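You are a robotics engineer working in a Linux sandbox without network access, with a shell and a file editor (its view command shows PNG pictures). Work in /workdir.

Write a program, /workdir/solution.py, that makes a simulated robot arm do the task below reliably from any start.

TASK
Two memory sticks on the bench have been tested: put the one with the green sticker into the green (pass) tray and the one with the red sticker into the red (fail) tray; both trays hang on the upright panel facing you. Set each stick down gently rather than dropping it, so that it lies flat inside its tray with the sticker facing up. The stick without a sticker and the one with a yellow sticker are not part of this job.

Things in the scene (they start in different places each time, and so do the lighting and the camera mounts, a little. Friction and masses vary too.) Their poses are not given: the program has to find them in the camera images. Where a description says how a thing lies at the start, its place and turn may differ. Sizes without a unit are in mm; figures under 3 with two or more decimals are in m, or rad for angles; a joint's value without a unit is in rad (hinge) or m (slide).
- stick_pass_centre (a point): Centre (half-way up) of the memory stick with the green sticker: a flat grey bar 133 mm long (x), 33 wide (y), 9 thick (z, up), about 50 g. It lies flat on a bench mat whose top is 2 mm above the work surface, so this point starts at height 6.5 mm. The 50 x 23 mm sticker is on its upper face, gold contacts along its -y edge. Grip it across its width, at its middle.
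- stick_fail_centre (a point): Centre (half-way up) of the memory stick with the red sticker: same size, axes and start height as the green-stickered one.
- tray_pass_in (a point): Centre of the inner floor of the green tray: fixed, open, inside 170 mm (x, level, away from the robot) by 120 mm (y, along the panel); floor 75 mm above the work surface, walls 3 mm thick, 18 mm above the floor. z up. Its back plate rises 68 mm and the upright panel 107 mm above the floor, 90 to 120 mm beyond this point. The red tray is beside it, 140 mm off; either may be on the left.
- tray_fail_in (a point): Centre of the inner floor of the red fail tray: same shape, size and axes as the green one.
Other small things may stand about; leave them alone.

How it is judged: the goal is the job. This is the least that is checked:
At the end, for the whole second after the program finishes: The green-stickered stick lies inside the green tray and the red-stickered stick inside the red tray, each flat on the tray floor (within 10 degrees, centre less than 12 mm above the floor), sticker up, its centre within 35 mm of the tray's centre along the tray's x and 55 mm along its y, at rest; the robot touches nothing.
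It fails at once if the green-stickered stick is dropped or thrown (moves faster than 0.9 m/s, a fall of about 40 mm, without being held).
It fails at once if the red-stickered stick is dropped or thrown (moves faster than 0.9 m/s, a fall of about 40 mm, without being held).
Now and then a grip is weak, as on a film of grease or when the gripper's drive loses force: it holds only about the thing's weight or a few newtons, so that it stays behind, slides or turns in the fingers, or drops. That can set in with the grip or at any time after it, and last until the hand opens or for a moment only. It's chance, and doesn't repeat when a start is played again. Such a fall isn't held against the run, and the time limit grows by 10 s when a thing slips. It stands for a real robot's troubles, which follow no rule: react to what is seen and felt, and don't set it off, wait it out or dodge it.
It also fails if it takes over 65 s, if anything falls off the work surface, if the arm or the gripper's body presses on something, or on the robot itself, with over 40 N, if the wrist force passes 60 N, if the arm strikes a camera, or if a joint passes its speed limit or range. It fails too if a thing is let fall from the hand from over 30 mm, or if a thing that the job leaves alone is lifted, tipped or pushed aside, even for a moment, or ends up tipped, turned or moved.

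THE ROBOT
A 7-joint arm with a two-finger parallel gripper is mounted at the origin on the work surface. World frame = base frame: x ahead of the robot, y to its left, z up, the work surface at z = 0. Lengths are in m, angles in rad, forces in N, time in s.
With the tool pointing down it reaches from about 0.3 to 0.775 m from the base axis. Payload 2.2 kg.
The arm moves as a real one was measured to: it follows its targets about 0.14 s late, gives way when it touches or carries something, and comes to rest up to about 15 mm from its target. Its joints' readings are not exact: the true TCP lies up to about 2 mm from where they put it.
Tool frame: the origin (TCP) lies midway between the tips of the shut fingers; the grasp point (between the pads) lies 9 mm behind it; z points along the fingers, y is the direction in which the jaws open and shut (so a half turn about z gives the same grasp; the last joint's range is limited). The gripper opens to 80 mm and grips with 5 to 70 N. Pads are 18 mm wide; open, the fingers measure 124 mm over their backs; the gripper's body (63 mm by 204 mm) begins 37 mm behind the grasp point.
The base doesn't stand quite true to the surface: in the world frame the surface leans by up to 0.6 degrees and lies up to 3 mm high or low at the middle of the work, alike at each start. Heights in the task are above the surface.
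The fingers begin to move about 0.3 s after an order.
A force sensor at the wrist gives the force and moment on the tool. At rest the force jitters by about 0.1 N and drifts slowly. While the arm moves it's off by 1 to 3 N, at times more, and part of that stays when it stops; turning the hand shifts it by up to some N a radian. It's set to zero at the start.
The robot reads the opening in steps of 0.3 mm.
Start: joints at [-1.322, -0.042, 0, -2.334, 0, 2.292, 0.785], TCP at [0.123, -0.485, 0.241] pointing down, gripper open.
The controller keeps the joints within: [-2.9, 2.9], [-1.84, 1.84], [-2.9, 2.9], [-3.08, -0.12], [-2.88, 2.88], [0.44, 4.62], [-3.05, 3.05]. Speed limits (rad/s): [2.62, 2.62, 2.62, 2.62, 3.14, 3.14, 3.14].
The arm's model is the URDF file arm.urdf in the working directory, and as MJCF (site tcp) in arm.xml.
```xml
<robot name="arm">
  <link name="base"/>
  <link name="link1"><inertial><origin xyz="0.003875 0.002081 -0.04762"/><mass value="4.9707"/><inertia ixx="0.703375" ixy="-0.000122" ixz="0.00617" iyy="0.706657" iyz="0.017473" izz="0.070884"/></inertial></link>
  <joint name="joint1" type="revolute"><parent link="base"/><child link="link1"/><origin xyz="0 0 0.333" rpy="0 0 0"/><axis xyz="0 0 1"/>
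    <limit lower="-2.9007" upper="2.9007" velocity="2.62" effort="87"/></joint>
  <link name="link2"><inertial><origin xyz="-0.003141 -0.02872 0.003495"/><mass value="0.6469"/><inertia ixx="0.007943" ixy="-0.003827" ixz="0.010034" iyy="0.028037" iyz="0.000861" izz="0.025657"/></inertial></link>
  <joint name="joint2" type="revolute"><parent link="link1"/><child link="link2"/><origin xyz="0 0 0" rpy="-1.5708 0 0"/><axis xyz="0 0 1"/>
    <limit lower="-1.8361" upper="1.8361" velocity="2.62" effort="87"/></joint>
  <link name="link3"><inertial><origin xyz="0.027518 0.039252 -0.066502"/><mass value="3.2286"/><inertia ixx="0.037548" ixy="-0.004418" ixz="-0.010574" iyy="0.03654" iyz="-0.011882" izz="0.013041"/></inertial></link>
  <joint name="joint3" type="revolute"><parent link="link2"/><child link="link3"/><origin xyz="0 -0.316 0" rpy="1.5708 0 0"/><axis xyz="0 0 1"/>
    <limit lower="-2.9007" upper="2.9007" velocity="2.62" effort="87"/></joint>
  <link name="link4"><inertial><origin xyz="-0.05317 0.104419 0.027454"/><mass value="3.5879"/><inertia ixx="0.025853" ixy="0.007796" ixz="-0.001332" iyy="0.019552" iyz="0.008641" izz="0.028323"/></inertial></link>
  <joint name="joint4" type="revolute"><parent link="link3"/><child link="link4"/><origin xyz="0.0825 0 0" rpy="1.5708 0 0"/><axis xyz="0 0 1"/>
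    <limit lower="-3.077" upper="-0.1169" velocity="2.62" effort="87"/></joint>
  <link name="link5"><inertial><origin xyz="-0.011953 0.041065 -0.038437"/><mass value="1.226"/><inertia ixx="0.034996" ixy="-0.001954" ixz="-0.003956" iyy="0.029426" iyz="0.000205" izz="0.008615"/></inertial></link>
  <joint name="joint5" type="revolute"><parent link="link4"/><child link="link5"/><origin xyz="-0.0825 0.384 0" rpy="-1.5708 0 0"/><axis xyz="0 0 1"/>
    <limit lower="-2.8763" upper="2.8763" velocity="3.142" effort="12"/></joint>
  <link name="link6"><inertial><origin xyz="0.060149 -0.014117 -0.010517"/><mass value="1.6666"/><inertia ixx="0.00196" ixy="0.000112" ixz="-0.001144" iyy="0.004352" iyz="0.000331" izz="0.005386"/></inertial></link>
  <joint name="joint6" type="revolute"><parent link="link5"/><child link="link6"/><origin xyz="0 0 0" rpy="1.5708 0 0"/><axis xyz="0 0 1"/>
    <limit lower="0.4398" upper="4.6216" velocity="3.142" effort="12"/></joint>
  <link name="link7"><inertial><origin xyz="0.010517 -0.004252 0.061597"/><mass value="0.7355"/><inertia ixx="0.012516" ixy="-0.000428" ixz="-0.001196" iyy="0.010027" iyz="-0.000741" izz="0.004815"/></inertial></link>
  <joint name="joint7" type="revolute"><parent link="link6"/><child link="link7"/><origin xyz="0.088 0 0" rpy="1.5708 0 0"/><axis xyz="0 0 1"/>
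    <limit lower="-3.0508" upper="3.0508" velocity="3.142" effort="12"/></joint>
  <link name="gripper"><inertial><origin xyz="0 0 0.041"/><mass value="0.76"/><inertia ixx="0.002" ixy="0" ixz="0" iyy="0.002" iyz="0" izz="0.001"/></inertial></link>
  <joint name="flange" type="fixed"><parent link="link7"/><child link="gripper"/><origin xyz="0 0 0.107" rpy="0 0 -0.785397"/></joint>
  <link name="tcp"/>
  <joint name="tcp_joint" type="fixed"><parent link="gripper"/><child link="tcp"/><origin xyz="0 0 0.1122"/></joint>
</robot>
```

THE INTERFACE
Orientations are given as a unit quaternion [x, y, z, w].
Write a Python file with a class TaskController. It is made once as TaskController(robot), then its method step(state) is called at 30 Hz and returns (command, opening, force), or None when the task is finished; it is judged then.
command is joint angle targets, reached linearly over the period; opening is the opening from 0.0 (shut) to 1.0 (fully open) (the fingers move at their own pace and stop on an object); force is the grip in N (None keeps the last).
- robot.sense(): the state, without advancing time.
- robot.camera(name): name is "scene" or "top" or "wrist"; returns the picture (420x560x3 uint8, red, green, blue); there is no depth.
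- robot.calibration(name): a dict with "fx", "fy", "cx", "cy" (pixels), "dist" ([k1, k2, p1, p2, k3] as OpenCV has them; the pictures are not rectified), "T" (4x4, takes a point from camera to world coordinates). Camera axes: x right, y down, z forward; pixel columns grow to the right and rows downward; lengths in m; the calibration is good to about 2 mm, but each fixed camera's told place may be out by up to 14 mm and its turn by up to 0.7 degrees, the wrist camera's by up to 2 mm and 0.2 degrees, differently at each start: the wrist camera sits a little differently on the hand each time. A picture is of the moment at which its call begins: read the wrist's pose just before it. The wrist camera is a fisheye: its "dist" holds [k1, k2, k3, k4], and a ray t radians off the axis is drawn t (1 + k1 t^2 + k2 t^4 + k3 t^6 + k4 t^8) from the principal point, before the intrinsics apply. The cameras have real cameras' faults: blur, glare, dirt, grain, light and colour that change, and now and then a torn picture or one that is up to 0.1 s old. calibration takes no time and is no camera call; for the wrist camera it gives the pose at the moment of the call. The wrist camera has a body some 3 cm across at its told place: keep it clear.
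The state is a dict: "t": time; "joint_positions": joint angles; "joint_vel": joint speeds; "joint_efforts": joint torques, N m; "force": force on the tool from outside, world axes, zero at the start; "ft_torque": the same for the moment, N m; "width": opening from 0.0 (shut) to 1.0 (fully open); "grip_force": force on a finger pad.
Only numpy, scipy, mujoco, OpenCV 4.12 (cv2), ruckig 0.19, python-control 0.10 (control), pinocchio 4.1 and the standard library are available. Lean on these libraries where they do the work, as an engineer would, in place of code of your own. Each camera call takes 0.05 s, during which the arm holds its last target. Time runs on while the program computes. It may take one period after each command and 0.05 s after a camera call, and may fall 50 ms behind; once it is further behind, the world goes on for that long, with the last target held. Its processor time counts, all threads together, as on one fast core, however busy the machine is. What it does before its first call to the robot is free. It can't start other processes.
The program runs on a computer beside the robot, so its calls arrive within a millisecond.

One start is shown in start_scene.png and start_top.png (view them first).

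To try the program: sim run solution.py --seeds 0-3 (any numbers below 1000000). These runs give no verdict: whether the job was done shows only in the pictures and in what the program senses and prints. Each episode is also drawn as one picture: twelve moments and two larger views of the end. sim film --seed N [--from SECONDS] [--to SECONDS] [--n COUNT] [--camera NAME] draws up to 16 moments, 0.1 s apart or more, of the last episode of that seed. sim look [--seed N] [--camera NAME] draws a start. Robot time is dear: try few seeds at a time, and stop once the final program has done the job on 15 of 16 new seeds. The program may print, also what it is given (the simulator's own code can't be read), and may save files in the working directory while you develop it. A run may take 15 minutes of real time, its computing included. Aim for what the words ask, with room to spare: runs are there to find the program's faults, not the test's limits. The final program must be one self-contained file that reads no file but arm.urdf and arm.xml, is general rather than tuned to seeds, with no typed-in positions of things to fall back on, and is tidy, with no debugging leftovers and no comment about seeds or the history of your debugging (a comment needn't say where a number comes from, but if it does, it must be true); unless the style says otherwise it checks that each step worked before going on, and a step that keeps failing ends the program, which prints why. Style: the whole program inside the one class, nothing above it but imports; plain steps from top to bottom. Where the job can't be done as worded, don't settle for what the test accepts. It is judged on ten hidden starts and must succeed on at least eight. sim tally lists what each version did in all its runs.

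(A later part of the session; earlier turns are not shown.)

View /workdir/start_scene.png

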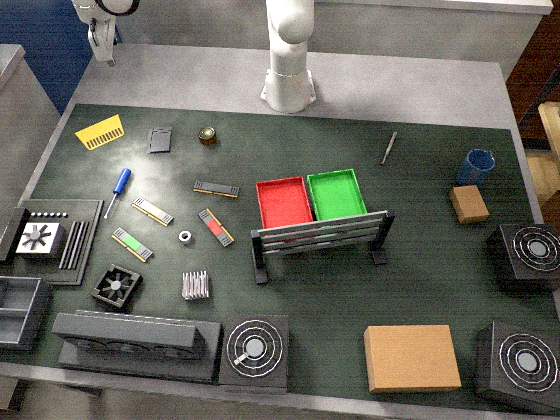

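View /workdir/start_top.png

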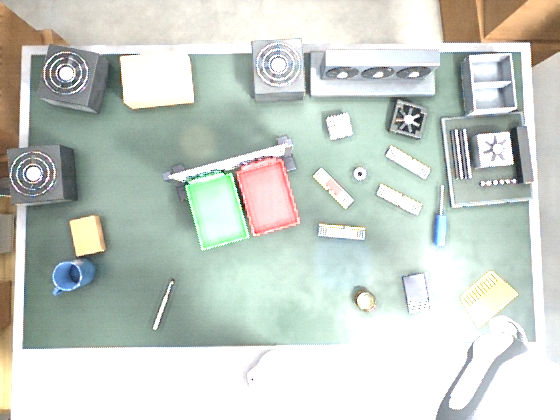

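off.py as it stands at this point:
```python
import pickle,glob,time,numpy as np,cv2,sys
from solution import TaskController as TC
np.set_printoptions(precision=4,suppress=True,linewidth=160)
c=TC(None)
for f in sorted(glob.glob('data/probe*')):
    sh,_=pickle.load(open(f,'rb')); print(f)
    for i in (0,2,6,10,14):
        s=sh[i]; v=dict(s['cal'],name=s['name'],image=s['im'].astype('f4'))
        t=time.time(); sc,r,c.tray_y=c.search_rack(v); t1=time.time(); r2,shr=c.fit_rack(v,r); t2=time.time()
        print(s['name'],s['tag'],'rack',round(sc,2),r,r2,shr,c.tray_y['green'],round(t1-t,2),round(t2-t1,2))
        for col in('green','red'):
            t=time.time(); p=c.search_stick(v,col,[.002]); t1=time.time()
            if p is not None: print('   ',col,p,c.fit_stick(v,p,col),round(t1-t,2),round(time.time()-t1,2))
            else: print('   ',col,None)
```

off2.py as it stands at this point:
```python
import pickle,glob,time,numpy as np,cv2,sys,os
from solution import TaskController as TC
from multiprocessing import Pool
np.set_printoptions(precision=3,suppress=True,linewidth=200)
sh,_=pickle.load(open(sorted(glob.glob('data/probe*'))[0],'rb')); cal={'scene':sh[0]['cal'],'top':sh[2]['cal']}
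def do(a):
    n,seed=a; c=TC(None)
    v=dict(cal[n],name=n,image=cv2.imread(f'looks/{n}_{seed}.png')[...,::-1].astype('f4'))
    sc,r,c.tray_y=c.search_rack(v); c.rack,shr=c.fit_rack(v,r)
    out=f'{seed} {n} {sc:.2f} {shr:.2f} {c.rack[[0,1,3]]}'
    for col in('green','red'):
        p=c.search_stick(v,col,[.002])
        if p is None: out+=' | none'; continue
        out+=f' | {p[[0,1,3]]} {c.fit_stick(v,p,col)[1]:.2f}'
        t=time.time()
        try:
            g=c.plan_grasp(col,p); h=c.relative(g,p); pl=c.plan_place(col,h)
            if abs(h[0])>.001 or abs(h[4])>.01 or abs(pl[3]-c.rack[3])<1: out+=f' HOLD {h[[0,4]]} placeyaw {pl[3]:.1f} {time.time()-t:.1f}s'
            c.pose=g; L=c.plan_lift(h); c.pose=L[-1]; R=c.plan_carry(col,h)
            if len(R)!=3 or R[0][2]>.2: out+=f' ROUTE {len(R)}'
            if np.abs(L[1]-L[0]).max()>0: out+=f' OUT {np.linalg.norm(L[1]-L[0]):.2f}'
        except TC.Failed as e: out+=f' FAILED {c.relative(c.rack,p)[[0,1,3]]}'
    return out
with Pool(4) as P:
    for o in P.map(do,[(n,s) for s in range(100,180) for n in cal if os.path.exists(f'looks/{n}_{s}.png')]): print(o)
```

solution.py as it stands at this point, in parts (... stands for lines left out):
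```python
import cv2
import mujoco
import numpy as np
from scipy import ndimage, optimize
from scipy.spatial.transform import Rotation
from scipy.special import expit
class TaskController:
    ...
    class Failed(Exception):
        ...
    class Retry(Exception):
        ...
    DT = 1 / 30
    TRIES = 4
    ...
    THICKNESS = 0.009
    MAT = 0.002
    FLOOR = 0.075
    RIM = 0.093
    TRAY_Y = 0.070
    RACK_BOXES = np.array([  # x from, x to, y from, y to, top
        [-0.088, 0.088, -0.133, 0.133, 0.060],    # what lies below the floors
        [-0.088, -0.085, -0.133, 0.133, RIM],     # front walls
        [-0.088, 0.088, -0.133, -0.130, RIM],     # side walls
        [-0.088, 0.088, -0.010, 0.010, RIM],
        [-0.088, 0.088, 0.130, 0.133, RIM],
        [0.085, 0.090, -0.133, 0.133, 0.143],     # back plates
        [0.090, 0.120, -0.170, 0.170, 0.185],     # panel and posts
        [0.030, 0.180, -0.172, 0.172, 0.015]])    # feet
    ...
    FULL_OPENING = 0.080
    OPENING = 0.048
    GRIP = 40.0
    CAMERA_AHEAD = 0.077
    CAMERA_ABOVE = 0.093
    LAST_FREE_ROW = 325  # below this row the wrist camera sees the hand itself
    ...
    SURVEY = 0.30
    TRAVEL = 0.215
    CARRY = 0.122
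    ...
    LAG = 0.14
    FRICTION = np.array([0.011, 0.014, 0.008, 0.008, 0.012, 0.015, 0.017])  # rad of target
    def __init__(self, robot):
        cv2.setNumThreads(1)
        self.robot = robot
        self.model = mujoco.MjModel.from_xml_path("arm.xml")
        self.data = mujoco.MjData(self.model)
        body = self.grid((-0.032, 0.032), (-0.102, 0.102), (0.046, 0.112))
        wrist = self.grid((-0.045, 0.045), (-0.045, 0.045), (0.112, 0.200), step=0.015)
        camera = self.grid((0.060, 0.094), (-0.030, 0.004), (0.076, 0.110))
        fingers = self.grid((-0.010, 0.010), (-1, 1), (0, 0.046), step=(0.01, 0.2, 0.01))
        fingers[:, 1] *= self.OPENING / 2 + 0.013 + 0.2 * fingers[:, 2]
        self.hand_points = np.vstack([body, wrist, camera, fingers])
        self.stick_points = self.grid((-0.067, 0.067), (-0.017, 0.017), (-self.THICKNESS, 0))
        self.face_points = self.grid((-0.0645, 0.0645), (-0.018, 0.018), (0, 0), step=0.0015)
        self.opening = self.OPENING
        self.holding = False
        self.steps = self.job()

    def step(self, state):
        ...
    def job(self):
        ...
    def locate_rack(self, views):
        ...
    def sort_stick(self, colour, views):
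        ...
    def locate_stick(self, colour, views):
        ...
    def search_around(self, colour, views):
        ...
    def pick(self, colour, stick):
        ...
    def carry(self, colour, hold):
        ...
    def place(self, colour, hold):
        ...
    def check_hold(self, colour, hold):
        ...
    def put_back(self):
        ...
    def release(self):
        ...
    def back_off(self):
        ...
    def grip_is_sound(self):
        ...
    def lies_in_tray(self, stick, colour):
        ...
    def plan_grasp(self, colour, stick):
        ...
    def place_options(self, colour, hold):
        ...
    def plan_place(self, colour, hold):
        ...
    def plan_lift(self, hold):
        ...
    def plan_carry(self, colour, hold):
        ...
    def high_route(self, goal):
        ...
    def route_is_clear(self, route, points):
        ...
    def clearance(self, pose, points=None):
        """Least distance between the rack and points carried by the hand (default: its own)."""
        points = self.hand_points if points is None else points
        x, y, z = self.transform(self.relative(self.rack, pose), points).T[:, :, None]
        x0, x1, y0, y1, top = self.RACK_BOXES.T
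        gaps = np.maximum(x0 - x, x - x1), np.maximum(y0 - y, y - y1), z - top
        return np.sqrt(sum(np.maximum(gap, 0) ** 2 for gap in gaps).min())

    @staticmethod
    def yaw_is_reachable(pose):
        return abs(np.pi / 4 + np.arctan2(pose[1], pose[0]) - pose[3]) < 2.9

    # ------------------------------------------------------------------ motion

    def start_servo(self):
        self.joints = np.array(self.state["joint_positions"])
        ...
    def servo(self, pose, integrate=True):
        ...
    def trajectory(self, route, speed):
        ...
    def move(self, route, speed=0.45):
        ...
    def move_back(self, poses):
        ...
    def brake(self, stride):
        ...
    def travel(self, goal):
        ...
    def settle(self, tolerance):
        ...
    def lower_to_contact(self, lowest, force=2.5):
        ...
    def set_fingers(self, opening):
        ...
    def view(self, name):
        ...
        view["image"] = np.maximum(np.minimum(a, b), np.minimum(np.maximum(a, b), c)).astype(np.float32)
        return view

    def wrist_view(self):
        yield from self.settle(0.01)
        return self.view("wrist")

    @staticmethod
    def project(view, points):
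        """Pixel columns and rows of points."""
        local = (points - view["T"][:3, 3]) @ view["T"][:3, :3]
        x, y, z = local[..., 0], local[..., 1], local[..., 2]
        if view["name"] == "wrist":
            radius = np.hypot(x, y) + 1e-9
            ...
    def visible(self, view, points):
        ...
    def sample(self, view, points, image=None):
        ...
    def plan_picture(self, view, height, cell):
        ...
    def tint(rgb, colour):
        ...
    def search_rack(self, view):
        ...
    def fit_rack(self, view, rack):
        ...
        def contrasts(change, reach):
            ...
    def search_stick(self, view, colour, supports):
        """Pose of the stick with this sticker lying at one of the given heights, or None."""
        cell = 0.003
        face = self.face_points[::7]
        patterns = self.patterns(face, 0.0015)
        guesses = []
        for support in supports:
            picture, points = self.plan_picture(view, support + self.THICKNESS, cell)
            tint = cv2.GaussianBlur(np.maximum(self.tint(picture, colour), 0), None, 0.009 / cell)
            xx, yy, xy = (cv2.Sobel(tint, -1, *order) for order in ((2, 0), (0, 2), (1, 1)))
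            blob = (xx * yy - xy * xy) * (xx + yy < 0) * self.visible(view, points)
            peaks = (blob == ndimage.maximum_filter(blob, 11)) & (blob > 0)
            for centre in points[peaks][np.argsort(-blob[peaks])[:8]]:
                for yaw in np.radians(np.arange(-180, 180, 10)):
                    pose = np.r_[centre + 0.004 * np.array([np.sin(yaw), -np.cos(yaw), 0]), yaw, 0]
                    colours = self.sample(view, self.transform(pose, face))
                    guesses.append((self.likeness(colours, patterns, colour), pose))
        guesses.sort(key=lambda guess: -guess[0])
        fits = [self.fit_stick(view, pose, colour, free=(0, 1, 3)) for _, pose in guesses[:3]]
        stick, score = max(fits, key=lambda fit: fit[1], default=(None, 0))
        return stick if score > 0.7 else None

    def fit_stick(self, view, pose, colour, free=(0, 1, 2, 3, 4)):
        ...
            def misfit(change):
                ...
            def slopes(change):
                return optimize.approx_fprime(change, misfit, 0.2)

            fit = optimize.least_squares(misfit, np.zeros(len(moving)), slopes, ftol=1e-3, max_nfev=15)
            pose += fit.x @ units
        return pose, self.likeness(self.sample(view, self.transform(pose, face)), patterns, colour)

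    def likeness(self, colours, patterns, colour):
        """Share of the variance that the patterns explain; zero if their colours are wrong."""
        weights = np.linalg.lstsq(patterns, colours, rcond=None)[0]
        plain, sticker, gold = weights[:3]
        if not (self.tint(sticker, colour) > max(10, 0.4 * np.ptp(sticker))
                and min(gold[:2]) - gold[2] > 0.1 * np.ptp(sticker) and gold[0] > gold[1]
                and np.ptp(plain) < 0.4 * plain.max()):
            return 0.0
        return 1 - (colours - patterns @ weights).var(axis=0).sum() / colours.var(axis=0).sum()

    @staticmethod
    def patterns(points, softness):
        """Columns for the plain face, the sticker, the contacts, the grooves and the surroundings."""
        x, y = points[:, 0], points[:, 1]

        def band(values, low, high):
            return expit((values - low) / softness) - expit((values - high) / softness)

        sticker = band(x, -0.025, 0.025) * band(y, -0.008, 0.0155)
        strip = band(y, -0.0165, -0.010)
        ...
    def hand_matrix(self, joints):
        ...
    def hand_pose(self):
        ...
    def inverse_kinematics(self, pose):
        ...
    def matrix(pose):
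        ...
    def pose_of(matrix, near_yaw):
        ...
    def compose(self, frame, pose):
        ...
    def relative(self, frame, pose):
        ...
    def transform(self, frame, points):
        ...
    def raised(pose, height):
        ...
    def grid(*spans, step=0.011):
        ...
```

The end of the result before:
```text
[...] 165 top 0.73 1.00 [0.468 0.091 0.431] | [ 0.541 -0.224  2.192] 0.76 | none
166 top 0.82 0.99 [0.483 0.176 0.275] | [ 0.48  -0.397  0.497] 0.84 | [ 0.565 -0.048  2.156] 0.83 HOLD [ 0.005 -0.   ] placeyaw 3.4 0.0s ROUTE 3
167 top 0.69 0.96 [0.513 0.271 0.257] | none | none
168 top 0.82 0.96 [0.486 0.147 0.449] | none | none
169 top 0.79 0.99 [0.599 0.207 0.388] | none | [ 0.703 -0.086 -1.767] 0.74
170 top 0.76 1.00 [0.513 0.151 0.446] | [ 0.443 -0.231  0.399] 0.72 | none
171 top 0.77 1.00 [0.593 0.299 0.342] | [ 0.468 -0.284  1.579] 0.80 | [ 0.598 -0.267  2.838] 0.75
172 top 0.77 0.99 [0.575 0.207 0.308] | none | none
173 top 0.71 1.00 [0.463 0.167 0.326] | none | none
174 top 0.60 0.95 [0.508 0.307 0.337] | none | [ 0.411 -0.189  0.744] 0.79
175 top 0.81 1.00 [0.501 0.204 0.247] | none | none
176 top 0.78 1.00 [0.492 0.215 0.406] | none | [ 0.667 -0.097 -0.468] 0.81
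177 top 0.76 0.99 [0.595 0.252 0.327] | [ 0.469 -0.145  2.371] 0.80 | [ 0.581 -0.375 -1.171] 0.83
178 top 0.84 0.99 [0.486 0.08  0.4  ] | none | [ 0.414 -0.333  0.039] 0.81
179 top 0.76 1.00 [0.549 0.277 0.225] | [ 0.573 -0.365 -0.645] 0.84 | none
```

```bash
cd /workdir; python3 - <<'E'
s=open('solution.py').read()
a=s.index('    def likeness('); b=s.index('    @staticmethod\n    def patterns')
s=s[:a]+'''    def likeness(self, colours, patterns, colour):
        """The lesser of how well tint follows the sticker and gold the contacts (correlations)."""
        on_face = patterns[:, 4] < 0.4
        colours, patterns = colours[on_face], patterns[on_face]
        colours = colours - colours.mean(axis=0)
        colours = colours - patterns[:, 0] @ colours * 0
        tint = self.tint(colours, colour)
        gold = colours[:, :2].min(axis=1) - colours[:, 2]
        scores = []
        for seen, pattern in ((tint, patterns[:, 1]), (gold, patterns[:, 2])):
            spread = np.cov(seen, pattern)
            scores.append(spread[0, 1] / np.sqrt((spread[0, 0] + 4) * (spread[1, 1] + 1e-6)))
        return min(scores)

'''+s[b:]
s=s.replace('''        colours = colours - colours.mean(axis=0)
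        colours = colours - patterns[:, 0] @ colours * 0
''','')
s=s.replace("return stick if score > 0.7 else None","return stick if score > 0.3 else None")
s=s.replace("(-0.018, 0.018), (0, 0)","(-0.0195, 0.0195), (0, 0)")
open('solution.py','w').write(s)
E
sed -i 's/c.fit_stick(v,p,col)\[1\]/c.fit_stick(v,p,col,(0,1,3))[1]/' off2.py
OMP_NUM_THREADS=1 python3 off.py;OMP_NUM_THREADS=1 python3 off2.py
```

```text
data/probe_1799218251731.pkl
scene start rack 0.84 [0.524  0.183  0.     0.4189 0.    ] [0.5324 0.1889 0.     0.432  0.    ] 0.9833333333333333 0.07 0.34 0.24
    green [ 0.5278 -0.0201  0.011  -2.3177  0.    ] (array([ 0.5287, -0.0199,  0.0127, -2.3189,  0.0032]), np.float64(0.9211686611217924)) 0.24 0.04
    red [ 0.6511 -0.1438  0.011  -3.1245  0.    ] (array([ 0.6522, -0.1431,  0.0139, -3.1256, -0.003 ]), np.float64(0.9623149843575283)) 0.24 0.03
top start rack 0.73 [0.515  0.183  0.     0.4189 0.    ] [0.5278 0.1805 0.     0.4223 0.    ] 1.0 0.07 0.34 0.21
    green [ 0.5161 -0.0258  0.011  -2.3208  0.    ] (array([ 0.5141, -0.0245,  0.0739, -2.3307, -0.2919]), np.float64(0.7672202361916309)) 0.29 0.05
    red [ 0.6391 -0.1502  0.011  -3.1281  0.    ] (array([ 0.6384, -0.1501,  0.012 , -3.1287,  0.002 ]), np.float64(0.7952837251237924)) 0.23 0.03
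wrist 0 rack 0.73 [0.524  0.183  0.     0.4189 0.    ] [0.5226 0.2056 0.     0.4135 0.    ] 0.9416666666666667 0.07 0.34 0.25
    green [ 0.5205 -0.022   0.011  -2.3328  0.    ] (array([ 0.5205, -0.0214,  0.0102, -2.332 , -0.0019]), np.float64(0.9499740391281081)) 0.26 0.03
    red [ 0.6412 -0.1483  0.011  -3.139   0.    ] (array([ 0.6421, -0.1473,  0.0084, -3.1379, -0.0046]), np.float64(0.9432764938986556)) 0.24 0.04
wrist 1 rack 0.44 [0.497  0.165  0.     0.1396 0.    ] [0.4991 0.1825 0.     0.1632 0.    ] 0.4 0.07 0.35 0.27
    green [ 0.5204 -0.023   0.011  -2.3327  0.    ] (array([ 0.5206, -0.0197,  0.0066, -2.3339,  0.0022]), np.float64(0.9607266091494095)) 0.25 0.05
    red [ 0.641  -0.1484  0.011  -3.132   0.    ] (array([ 0.6422, -0.1478,  0.0086, -3.1434,  0.0237]), np.float64(0.9324813969110044)) 0.26 0.04
wrist 2 rack 0.92 [0.524  0.183  0.     0.4189 0.    ] [0.5276 0.1863 0.     0.4169 0.    ] 1.0 0.07 0.35 0.24
    green [ 0.5182 -0.0195  0.011  -2.3523  0.    ] (array([ 0.5178, -0.0184,  0.0137, -2.3455,  0.0099]), np.float64(0.7702643182593729)) 0.26 0.06
    red [ 0.6383 -0.1427  0.011  -3.1311  0.    ] (array([ 0.6379, -0.1419,  0.0121, -3.1317,  0.0012]), np.float64(0.8643466726294998)) 0.27 0.04
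data/probe_1799218252806.pkl
scene start rack 0.82 [0.578  0.192  0.     0.4189 0.    ] [0.5823 0.1949 0.     0.4079 0.    ] 1.0 -0.07 0.35 0.22
    green [ 0.4984 -0.2023  0.011  -2.1304  0.    ] (array([ 0.4994, -0.2017,  0.0128, -2.1287, -0.0053]), np.float64(0.9435714834140132)) 0.26 0.03
    red [ 0.6745 -0.1384  0.011   1.8739  0.    ] (array([ 0.6751, -0.138 ,  0.0128,  1.88  ,  0.0175]), np.float64(0.9440239651861663)) 0.27 0.04
top start rack 0.21 [0.65   0.228  0.     0.4189 0.    ] [0.6413 0.218  0.     0.3847 0.    ] 0.4083333333333333 -0.07 0.34 0.32
    green [ 0.5156 -0.2048  0.011  -2.1373  0.    ] (array([ 0.5155, -0.2036,  0.0161, -2.1244,  0.0911]), np.float64(0.3869516791486316)) 0.29 0.04
    red [ 0.6673 -0.1317  0.011   1.8574  0.    ] (array([ 0.6647, -0.1306,  0.026 ,  1.8799, -0.1522]), np.float64(0.42784600691382624)) 0.28 0.07
wrist 0 rack 0.78 [0.578  0.192  0.     0.4189 0.    ] [0.5923 0.2222 0.     0.3874 0.    ] 0.7666666666666667 -0.07 0.34 0.29
    green [ 0.4987 -0.1959  0.011  -2.1391  0.    ] (array([ 0.4986, -0.1958,  0.01  , -2.1404,  0.01  ]), np.float64(0.9508867724028646)) 0.24 0.04
    red [ 0.6713 -0.1358  0.011   1.8561  0.    ] (array([ 0.6745, -0.134 ,  0.005 ,  1.8888, -0.0554]), np.float64(0.943267963166421)) 0.23 0.06
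wrist 1 rack 0.32 [0.551  0.156  0.     0.5585 0.    ] [0.579  0.2215 0.     0.3693 0.    ] 0.7083333333333334 -0.07 0.34 0.56
    green [ 0.498  -0.1957  0.011  -2.1409  0.    ] (array([ 0.498 , -0.1956,  0.0101, -2.1402, -0.0114]), np.float64(0.9526011890133916)) 0.26 0.03
    red None
wrist 2 rack 0.67 [0.56   0.192  0.     0.4189 0.    ] [0.5863 0.2006 0.     0.3889 0.    ] 0.9166666666666666 -0.07 0.35 0.28
    green [ 0.495  -0.1896  0.011  -2.1395  0.    ] (array([ 0.4951, -0.1835,  0.0169, -2.1106,  0.0566]), np.float64(0.9187229375847175)) 0.27 0.06
    red [ 0.6677 -0.129   0.011   1.8587  0.    ] (array([ 0.6667, -0.1274,  0.0126,  1.8722, -0.0434]), np.float64(0.9470648331155116)) 0.21 0.04
100 scene 0.74 0.93 [0.525 0.17  0.386] | [ 0.468 -0.255  2.589] 0.95 | [ 0.616 -0.159 -1.697] 0.95
100 top 0.65 1.00 [0.506 0.167 0.404] | [ 0.454 -0.27   2.624] 0.58 | [ 0.595 -0.158 -1.685] 0.38
101 scene 0.76 0.73 [0.545 0.21  0.15 ] | [ 0.448 -0.172  1.773] 0.96 | none
101 top 0.69 1.00 [0.533 0.175 0.229] | [ 0.456 -0.221  1.845] 0.63 | [ 0.655 -0.271  0.97 ] 0.68
102 scene 0.79 0.95 [0.541 0.121 0.286] | [ 0.503 -0.056  0.715] 0.91 HOLD [0.026 0.262] placeyaw 0.3 0.1s OUT 0.04 | [ 0.555 -0.25  -2.314] 0.97
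102 top 0.69 1.00 [0.538 0.124 0.297] | [ 0.497 -0.062  0.717] 0.59 HOLD [0.045 0.   ] placeyaw 0.3 0.0s OUT 0.03 | [ 0.595  0.264 -0.731] 0.39 FAILED [ 0.095  0.117 -1.028]
103 scene 0.55 0.85 [0.477 0.147 0.381] | [ 0.427 -0.297 -1.413] 0.91 | [ 0.541 -0.109 -1.233] 0.96
103 top 0.36 0.75 [0.479 0.139 0.443] | [ 0.447 -0.31  -1.362] 0.74 | [ 0.559 -0.124 -1.181] 0.52
104 scene 0.70 0.96 [0.473 0.254 0.2  ] | [ 0.532 -0.301  1.309] 0.95 | [ 0.645 -0.046 -0.945] 0.97
104 top 0.66 1.00 [0.487 0.238 0.243] | [ 0.577 -0.302  1.353] 0.64 | [ 0.668 -0.047 -0.892] 0.69
105 scene 0.70 0.92 [0.475 0.218 0.3  ] | [ 0.642 -0.056  1.816] 0.98 | [ 0.461 -0.288  2.83 ] 0.97
105 top 0.33 0.28 [0.48  0.318 0.536] | [ 0.541  0.189 -2.638] 0.43 FAILED [-0.014 -0.142 -3.174] | [ 0.498  0.328 -0.392] 0.41 FAILED [ 0.02  -0.001 -0.927]
106 scene 0.79 1.00 [0.575 0.275 0.294] | [ 0.442 -0.33   1.36 ] 0.96 | [ 0.347 -0.31  -1.904] 0.97
106 top 0.66 1.00 [0.571 0.233 0.358] | [ 0.478 -0.365  1.431] 0.84 | [ 0.384 -0.35  -1.833] 0.89
107 scene 0.81 0.98 [0.502 0.323 0.361] | [ 0.403 -0.256  1.444] 0.95 | [ 0.509 -0.105  0.683] 0.96
107 top 0.77 1.00 [0.525 0.305 0.407] | [ 0.443 -0.276  1.479] 0.69 | [ 0.543 -0.119  0.733] 0.89
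108 scene 0.71 0.96 [0.516 0.369 0.232] | [ 0.611 -0.259 -0.219] 0.98 | [ 0.472 -0.306  2.811] 0.97
108 top 0.80 1.00 [0.47  0.321 0.299] | [ 0.619 -0.306 -0.129] 0.69 | [ 0.469 -0.365  2.905] 0.76
109 scene 0.72 0.93 [0.467 0.283 0.218] | [ 0.53  -0.002 -1.187] 0.91 | [ 0.68  -0.144 -2.246] 0.62
109 top 0.70 1.00 [0.458 0.254 0.281] | [0.396 0.262 0.27 ] 0.50 HOLD [0.046 0.524] placeyaw 0.3 0.2s OUT 0.09 | [ 0.695 -0.178 -2.194] 0.54
110 scene 0.79 0.99 [0.596 0.251 0.333] | [ 0.648 -0.192  0.935] 0.92 | [ 0.531 -0.171 -1.864] 0.88
110 top 0.80 1.00 [0.576 0.206 0.344] | none | [ 0.518 -0.22  -1.847] 0.62
111 scene 0.77 0.97 [0.552 0.156 0.144] | [ 0.44  -0.163 -1.978] 0.92 | [0.485 0.02  0.136] 0.34 HOLD [-0.045 -0.   ] placeyaw 3.3 0.1s OUT 0.06
111 top 0.83 1.00 [0.532 0.123 0.258] | [ 0.455 -0.204 -1.87 ] 0.66 | [ 0.597 -0.364  0.868] 0.76
112 scene 0.74 0.96 [0.513 0.301 0.121] | [ 0.633 -0.048  2.637] 0.98 | [ 0.506 -0.311  2.64 ] 0.95
112 top 0.80 0.99 [0.527 0.254 0.209] | [0.47  0.277 0.196] 0.31 HOLD [0.052 0.436] placeyaw 0.2 0.4s OUT 0.09 | [ 0.579 -0.36   2.721] 0.73
113 scene 0.75 0.73 [0.525 0.297 0.329] | [ 0.585 -0.302  2.306] 0.96 | [ 0.35  -0.242  2.028] 0.95
113 top 0.79 1.00 [0.474 0.258 0.417] | [ 0.587 -0.355  2.408] 0.82 | [ 0.333 -0.318  2.131] 0.76
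114 scene 0.76 0.95 [0.532 0.138 0.316] | [ 0.499 -0.317  1.436] 0.96 | [ 0.498 -0.143  2.651] 0.97
114 top 0.82 0.97 [0.544 0.107 0.329] | [ 0.518 -0.361  1.447] 0.78 | [ 0.515 -0.182  2.667] 0.70
115 scene 0.78 0.97 [0.602 0.274 0.417] | [ 0.659  0.002 -2.887] 0.98 | [ 0.439 -0.201 -0.827] 0.94
115 top 0.79 0.98 [0.602 0.261 0.436] | [0.76  0.228 2.02 ] 0.37 FAILED [ 0.129 -0.097  1.584] | [ 0.445 -0.242 -0.797] 0.75
116 scene 0.74 0.93 [0.458 0.258 0.401] | [ 0.506 -0.171 -2.34 ] 0.95 | [ 0.592 -0.066 -0.044] 0.95
116 top 0.32 0.20 [ 0.544  0.349 -1.069] | [ 0.584  0.202 -2.031] 0.35 FAILED [ 0.148 -0.036 -0.962] | [ 0.379  0.381 -1.393] 0.35 HOLD [-0.056  0.087] placeyaw 2.1 0.1s OUT 0.04
117 scene 0.72 0.97 [0.502 0.251 0.373] | [ 0.673  0.02  -2.913] 0.98 HOLD [-0.04  0.  ] placeyaw 3.5 0.0s ROUTE 3 | [ 0.424 -0.113 -0.055] 0.95
117 top 0.77 1.00 [0.467 0.211 0.428] | [ 0.651 -0.012 -2.858] 0.71 HOLD [-0.04  0.  ] placeyaw 3.6 0.0s ROUTE 3 | [ 0.396 -0.159  0.012] 0.72
118 scene 0.26 0.85 [0.61  0.322 0.104] | [ 0.439 -0.092 -0.591] 0.93 | [ 0.474 -0.251 -0.299] 0.88
118 top 0.37 0.83 [0.59  0.265 0.251] | none | [ 0.604  0.432 -2.781] 0.46 FAILED [ 0.055  0.158 -3.032]
119 scene 0.76 0.85 [0.547 0.143 0.26 ] | [ 0.412  0.141 -1.233] 0.33 FAILED [-0.131  0.033 -1.493] | [ 0.357 -0.168  0.097] 0.97
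119 top 0.57 0.97 [0.551 0.073 0.339] | [ 0.447 -0.022  1.654] 0.61 FAILED [-0.13  -0.055  1.315] | [ 0.399 -0.247  0.185] 0.51
120 scene 0.78 0.78 [0.488 0.194 0.403] | [ 0.554 -0.328 -0.61 ] 0.94 | [ 0.437 -0.116 -0.923] 0.86
120 top 0.79 1.00 [0.502 0.157 0.433] | [ 0.569 -0.347 -0.573] 0.68 | [ 0.455 -0.153 -0.897] 0.82
121 scene 0.77 0.97 [0.545 0.164 0.256] | [ 0.492 -0.169  1.89 ] 0.96 | [ 0.641 -0.178 -0.945] 0.94
121 top 0.82 0.98 [0.503 0.136 0.366] | [ 0.491 -0.207  2.011] 0.71 | [ 0.639 -0.195 -0.823] 0.77
122 scene 0.73 0.97 [0.542 0.132 0.195] | [ 0.526 -0.152 -3.08 ] 0.98 | [ 0.44  -0.292  1.999] 0.97
122 top 0.77 1.00 [0.538 0.082 0.29 ] | [ 0.548 -0.198 -2.979] 0.78 | [ 0.476 -0.344  2.102] 0.91
123 scene 0.75 0.93 [0.459 0.173 0.296] | [ 0.473 -0.175  0.155] 0.96 | [ 0.668 -0.293  1.542] 0.97
123 top 0.75 0.97 [0.454 0.158 0.258] | [ 0.455 -0.185  0.136] 0.68 | [ 0.646 -0.305  1.51 ] 0.50
124 scene 0.69 0.95 [0.499 0.159 0.38 ] | [ 0.586 -0.335 -1.937] 0.95 | [ 0.343 -0.354  3.079] 0.97
124 top 0.76 1.00 [0.5   0.098 0.378] | [0.438 0.089 0.401] 0.45 HOLD [-0.054  0.349] placeyaw 3.5 0.2s OUT 0.09 | [ 0.513 -0.033 -1.418] 0.41 HOLD [-0.056 -0.087] placeyaw 3.5 0.1s OUT 0.09
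125 scene 0.72 0.94 [0.48  0.231 0.192] | [ 0.515 -0.332 -1.994] 0.96 | [ 0.54  -0.083  0.567] 0.96
125 top 0.88 1.00 [0.467 0.173 0.255] | [ 0.542 -0.39  -1.919] 0.86 | [ 0.549 -0.135  0.646] 0.91
126 scene 0.72 0.94 [0.512 0.19  0.39 ] | [ 0.425 -0.255 -1.374] 0.95 | [ 0.553 -0.384  0.175] 0.96
126 top 0.35 0.62 [0.663 0.21  0.493] | [0.588 0.27  2.043] 0.49 FAILED [-0.038  0.089  1.55 ] | [ 0.613 -0.404  0.257] 0.32
127 scene 0.72 0.95 [0.473 0.24  0.435] | [ 0.56  -0.032  2.023] 0.96 | [ 0.47  -0.122  0.819] 0.97
127 top 0.83 1.00 [0.433 0.222 0.428] | [ 0.522 -0.054  2.024] 0.79 | [ 0.43  -0.146  0.816] 0.87
128 scene 0.80 0.97 [0.518 0.295 0.269] | [ 0.597 -0.031  2.718] 0.81 | [ 0.394 -0.165 -2.73 ] 0.69
128 top 0.82 0.99 [0.539 0.258 0.33 ] | [ 0.636 -0.06   2.781] 0.88 | [ 0.448 -0.203 -2.735] 0.82
129 scene 0.75 0.95 [0.534 0.249 0.316] | [ 0.508 -0.08  -0.544] 0.91 | [0.67  0.013 2.378] 0.96 ROUTE 4
129 top 0.72 0.94 [0.509 0.207 0.394] | [ 0.495 -0.125 -0.475] 0.70 | [ 0.656 -0.024  2.443] 0.84 ROUTE 4
130 scene 0.69 0.93 [0.481 0.177 0.261] | [ 0.42  -0.272 -0.412] 0.94 | [ 0.517 -0.096 -0.315] 0.97
130 top 0.66 1.00 [0.452 0.149 0.299] | [ 0.403 -0.29  -0.338] 0.80 | [ 0.5   -0.112 -0.254] 0.69
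131 scene 0.70 0.93 [0.51  0.164 0.33 ] | [ 0.563 -0.185  2.079] 0.95 | [ 0.491 -0.001 -3.059] 0.85 HOLD [ 0.047 -0.611] placeyaw 0.3 0.2s OUT 0.02
131 top 0.80 0.99 [0.518 0.135 0.261] | [ 0.549 -0.215  2.033] 0.87 | [ 0.485 -0.03  -3.119] 0.80 HOLD [ 0.05  -0.524] placeyaw 0.3 0.2s OUT 0.02
132 scene 0.79 0.99 [0.551 0.231 0.405] | [ 0.474 -0.167 -0.076] 0.96 | [ 0.645 -0.068 -3.172] 0.98
132 top 0.38 0.34 [0.667 0.126 0.48 ] | [ 0.484 -0.199  0.009] 0.53 | [ 0.649 -0.08   3.173] 0.59 HOLD [-0.055 -0.262] placeyaw 3.6 0.2s
133 scene 0.77 0.97 [0.566 0.288 0.31 ] | [ 0.406 -0.331  1.918] 0.96 | [ 0.482 -0.142 -1.937] 0.96
133 top 0.86 1.00 [0.52  0.22  0.368] | [ 0.386 -0.406  1.98 ] 0.90 | [ 0.454 -0.21  -1.882] 0.86
134 scene 0.76 0.97 [0.575 0.275 0.396] | [ 0.528 -0.098  1.122] 0.97 | [ 0.386 -0.368 -2.802] 0.94
134 top 0.80 1.00 [0.553 0.278 0.418] | [0.635 0.342 0.46 ] 0.35 FAILED [0.102 0.025 0.042] | [0.663 0.316 2.967] 0.37 FAILED [ 0.116 -0.01   2.548]
135 scene 0.75 0.95 [0.484 0.177 0.431] | [ 0.475 -0.097 -2.349] 0.94 | [ 0.59  -0.238  1.288] 0.96
135 top 0.64 0.98 [0.48  0.16  0.391] | [ 0.457 -0.11  -2.39 ] 0.66 | [ 0.568 -0.254  1.246] 0.75
136 scene 0.54 0.92 [0.482 0.111 0.264] | [ 0.373  0.003 -1.289] 0.19 FAILED [-0.134 -0.076 -1.553] | [ 0.494 -0.063 -0.609] 0.77 FAILED [-0.034 -0.172 -0.873]
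136 top 0.81 0.97 [0.489 0.075 0.318] | none | [ 0.506 -0.1   -0.552] 0.80 FAILED [-0.039 -0.171 -0.87 ]
137 scene 0.78 0.99 [0.584 0.316 0.349] | [ 0.507 -0.167 -1.72 ] 0.93 | [0.685 0.036 2.136] 0.95
137 top 0.81 1.00 [0.591 0.258 0.388] | [ 0.532 -0.219 -1.677] 0.60 | [ 0.699 -0.011  2.181] 0.46
138 scene 0.72 0.97 [0.536 0.208 0.301] | [ 0.576 -0.19  -0.292] 0.96 | [0.58  0.016 0.03 ] 0.95 FAILED [-0.015 -0.197 -0.271]
138 top 0.76 0.97 [0.532 0.191 0.333] | [ 0.584 -0.212 -0.243] 0.31 | [0.582 0.004 0.067] 0.62 FAILED [-0.014 -0.194 -0.266]
139 scene 0.73 0.95 [0.455 0.261 0.388] | [ 0.488  0.025 -0.835] 0.97 | [ 0.497 -0.217 -0.428] 0.97
139 top 0.88 1.00 [0.461 0.233 0.421] | [ 0.506 -0.005 -0.796] 0.63 | [ 0.525 -0.245 -0.389] 0.85
140 top 0.65 0.82 [0.583 0.293 0.269] | [ 0.576 -0.282  0.482] 0.78 | [ 0.595 -0.361 -2.696] 0.85
141 top 0.67 1.00 [0.467 0.253 0.236] | [ 0.573 -0.33   0.934] 0.77 | [ 0.519 -0.124 -1.429] 0.64
142 top 0.61 0.91 [0.577 0.204 0.464] | [ 0.534 -0.124  0.167] 0.59 | [ 0.64  -0.261  2.541] 0.78
143 top 0.74 1.00 [0.508 0.181 0.391] | [0.49  0.041 2.256] 0.38 HOLD [0.047 0.611] placeyaw 0.4 0.2s OUT 0.09 | [ 0.577 -0.022  2.655] 0.80 HOLD [0.054 0.349] placeyaw 0.4 0.2s ROUTE 3
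144 top 0.78 0.98 [0.52  0.088 0.265] | [ 0.601 -0.303  2.588] 0.75 | [ 0.354 -0.312 -2.358] 0.71
145 top 0.82 1.00 [0.543 0.097 0.279] | [ 0.454 -0.226  1.956] 0.79 | [ 0.371 -0.414 -2.656] 0.92
146 top 0.73 1.00 [0.6   0.264 0.296] | [ 0.487 -0.413  0.442] 0.83 | [ 0.424 -0.054  0.02 ] 0.58
147 top 0.78 1.00 [0.518 0.283 0.366] | [ 0.377 -0.339  3.069] 0.52 | [0.511 0.153 0.323] 0.43 HOLD [0.05  0.524] placeyaw 0.4 0.2s OUT 0.06
148 top 0.81 1.00 [0.46  0.201 0.323] | [ 0.5   -0.123 -1.177] 0.74 | [ 0.371 -0.384  2.814] 0.77
149 top 0.81 1.00 [0.468 0.092 0.255] | [ 0.438 -0.143 -0.101] 0.59 HOLD [0.05  0.524] placeyaw 0.3 0.2s | [ 0.678 -0.123  0.272] 0.60 HOLD [ 0.015 -0.   ] placeyaw 3.4 0.0s ROUTE 3
150 top 0.60 0.98 [0.615 0.227 0.279] | [ 0.523 -0.1    1.67 ] 0.75 | [ 0.581 -0.209  0.954] 0.90
151 top 0.54 1.00 [0.614 0.202 0.241] | [ 0.561 -0.314  2.509] 0.83 | [ 0.426 -0.419  1.13 ] 0.89
152 top 0.82 1.00 [0.449 0.195 0.373] | [ 0.483 -0.056 -3.059] 0.63 HOLD [0.015 0.   ] placeyaw 3.5 0.0s | [ 0.551 -0.243  2.284] 0.52
153 top 0.69 0.99 [0.579 0.215 0.415] | [ 0.431 -0.22   2.655] 0.88 | [ 0.575 -0.034  1.125] 0.83
154 top 0.76 1.00 [0.496 0.286 0.249] | [ 0.508 -0.185  2.465] 0.76 | [ 0.586 -0.355  1.553] 0.58
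155 top 0.75 1.00 [0.501 0.277 0.37 ] | [ 0.509 -0.305 -1.197] 0.30 | [ 0.523 -0.049  0.834] 0.58
156 top 0.78 0.98 [0.575 0.278 0.256] | [ 0.565 -0.223  1.646] 0.59 | [ 0.463  0.395 -1.731] 0.40 FAILED [-0.079  0.142 -1.987]
157 top 0.41 0.47 [0.588 0.319 0.25 ] | [ 0.687  0.001 -1.934] 0.57 | [ 0.614 -0.294 -1.347] 0.53
158 top 0.40 0.53 [0.545 0.331 0.36 ] | [ 0.573 -0.123 -0.105] 0.62 | [ 0.407 -0.172 -0.168] 0.54
159 top 0.80 1.00 [0.5   0.234 0.294] | [ 0.601 -0.045 -0.168] 0.57 | [ 0.474 -0.4    2.525] 0.75
160 top 0.82 1.00 [0.545 0.209 0.346] | [ 0.429  0.307 -1.641] 0.38 FAILED [-0.076  0.132 -1.986] | [ 0.487 -0.425  2.947] 0.65
161 top 0.80 0.91 [0.479 0.323 0.292] | [ 0.522 -0.083 -0.098] 0.52 | [ 0.536 -0.296  1.623] 0.46
162 top 0.58 0.99 [0.515 0.137 0.224] | [ 0.503 -0.037  0.794] 0.80 HOLD [ 0.055 -0.   ] placeyaw 0.2 0.0s OUT 0.03 | [ 0.453 -0.208  0.193] 0.62
163 top 0.51 1.00 [0.615 0.237 0.44 ] | [ 0.589 -0.253  0.023] 0.55 | [ 0.499 -0.01  -0.87 ] 0.75
164 top 0.78 1.00 [0.61  0.26  0.253] | [ 0.491 -0.185  2.383] 0.84 | [ 0.644 -0.363 -1.936] 0.91
165 top 0.73 1.00 [0.468 0.091 0.431] | [ 0.541 -0.223  2.192] 0.75 | [ 0.467 -0.11   0.344] 0.71 HOLD [0.055 0.   ] placeyaw 0.4 0.0s
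166 top 0.82 0.99 [0.483 0.176 0.275] | [ 0.48  -0.397  0.496] 0.85 | [ 0.562 -0.042  2.156] 0.70 HOLD [ 0.01 -0.  ] placeyaw 3.4 0.0s ROUTE 3
167 top 0.69 0.96 [0.513 0.271 0.257] | [0.625 0.276 1.86 ] 0.24 FAILED [ 0.11  -0.024  1.604] | [ 0.492  0.411 -1.7  ] 0.51 FAILED [ 0.015  0.14  -1.957]
168 top 0.82 0.96 [0.486 0.147 0.449] | none | [0.422 0.146 0.399] 0.41 HOLD [0.05  0.524] placeyaw 0.4 0.2s OUT 0.09
169 top 0.79 0.99 [0.599 0.207 0.388] | [ 0.527 -0.117  2.772] 0.81 | [ 0.703 -0.086 -1.767] 0.78
170 top 0.76 1.00 [0.513 0.151 0.446] | [ 0.443 -0.231  0.399] 0.45 | [ 0.48   0.125 -2.689] 0.27 FAILED [-0.042 -0.009 -3.135]
171 top 0.77 1.00 [0.593 0.299 0.342] | [ 0.468 -0.284  1.579] 0.81 | [ 0.598 -0.267  2.837] 0.87
172 top 0.77 0.99 [0.575 0.207 0.308] | [ 0.412 -0.446 -0.284] 0.86 | [ 0.684 -0.276 -1.412] 0.70
173 top 0.71 1.00 [0.463 0.167 0.326] | [ 0.413  0.143 -2.808] 0.36 HOLD [ 0.05  -0.524] placeyaw 0.3 0.2s OUT 0.09 | [ 0.371 -0.406  1.249] 0.37
174 top 0.60 0.95 [0.508 0.307 0.337] | [0.572 0.373 0.385] 0.39 FAILED [0.082 0.041 0.048] | [ 0.41  -0.189  0.744] 0.79
175 top 0.81 1.00 [0.501 0.204 0.247] | none | [ 0.625 -0.204  1.392] 0.58
176 top 0.78 1.00 [0.492 0.215 0.406] | [ 0.442  0.189 -2.729] 0.49 HOLD [ 0.05  -0.524] placeyaw 0.4 0.2s OUT 0.09 | [ 0.673 -0.1   -0.467] 0.57
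177 top 0.76 0.99 [0.595 0.252 0.327] | [ 0.469 -0.145  2.371] 0.75 | [ 0.581 -0.375 -1.172] 0.88
178 top 0.84 0.99 [0.486 0.08  0.4  ] | [ 0.583 -0.342  0.563] 0.68 | [ 0.414 -0.333  0.041] 0.74
179 top 0.76 1.00 [0.549 0.277 0.225] | [ 0.573 -0.365 -0.645] 0.71 | [ 0.434 -0.132  3.016] 0.62
```

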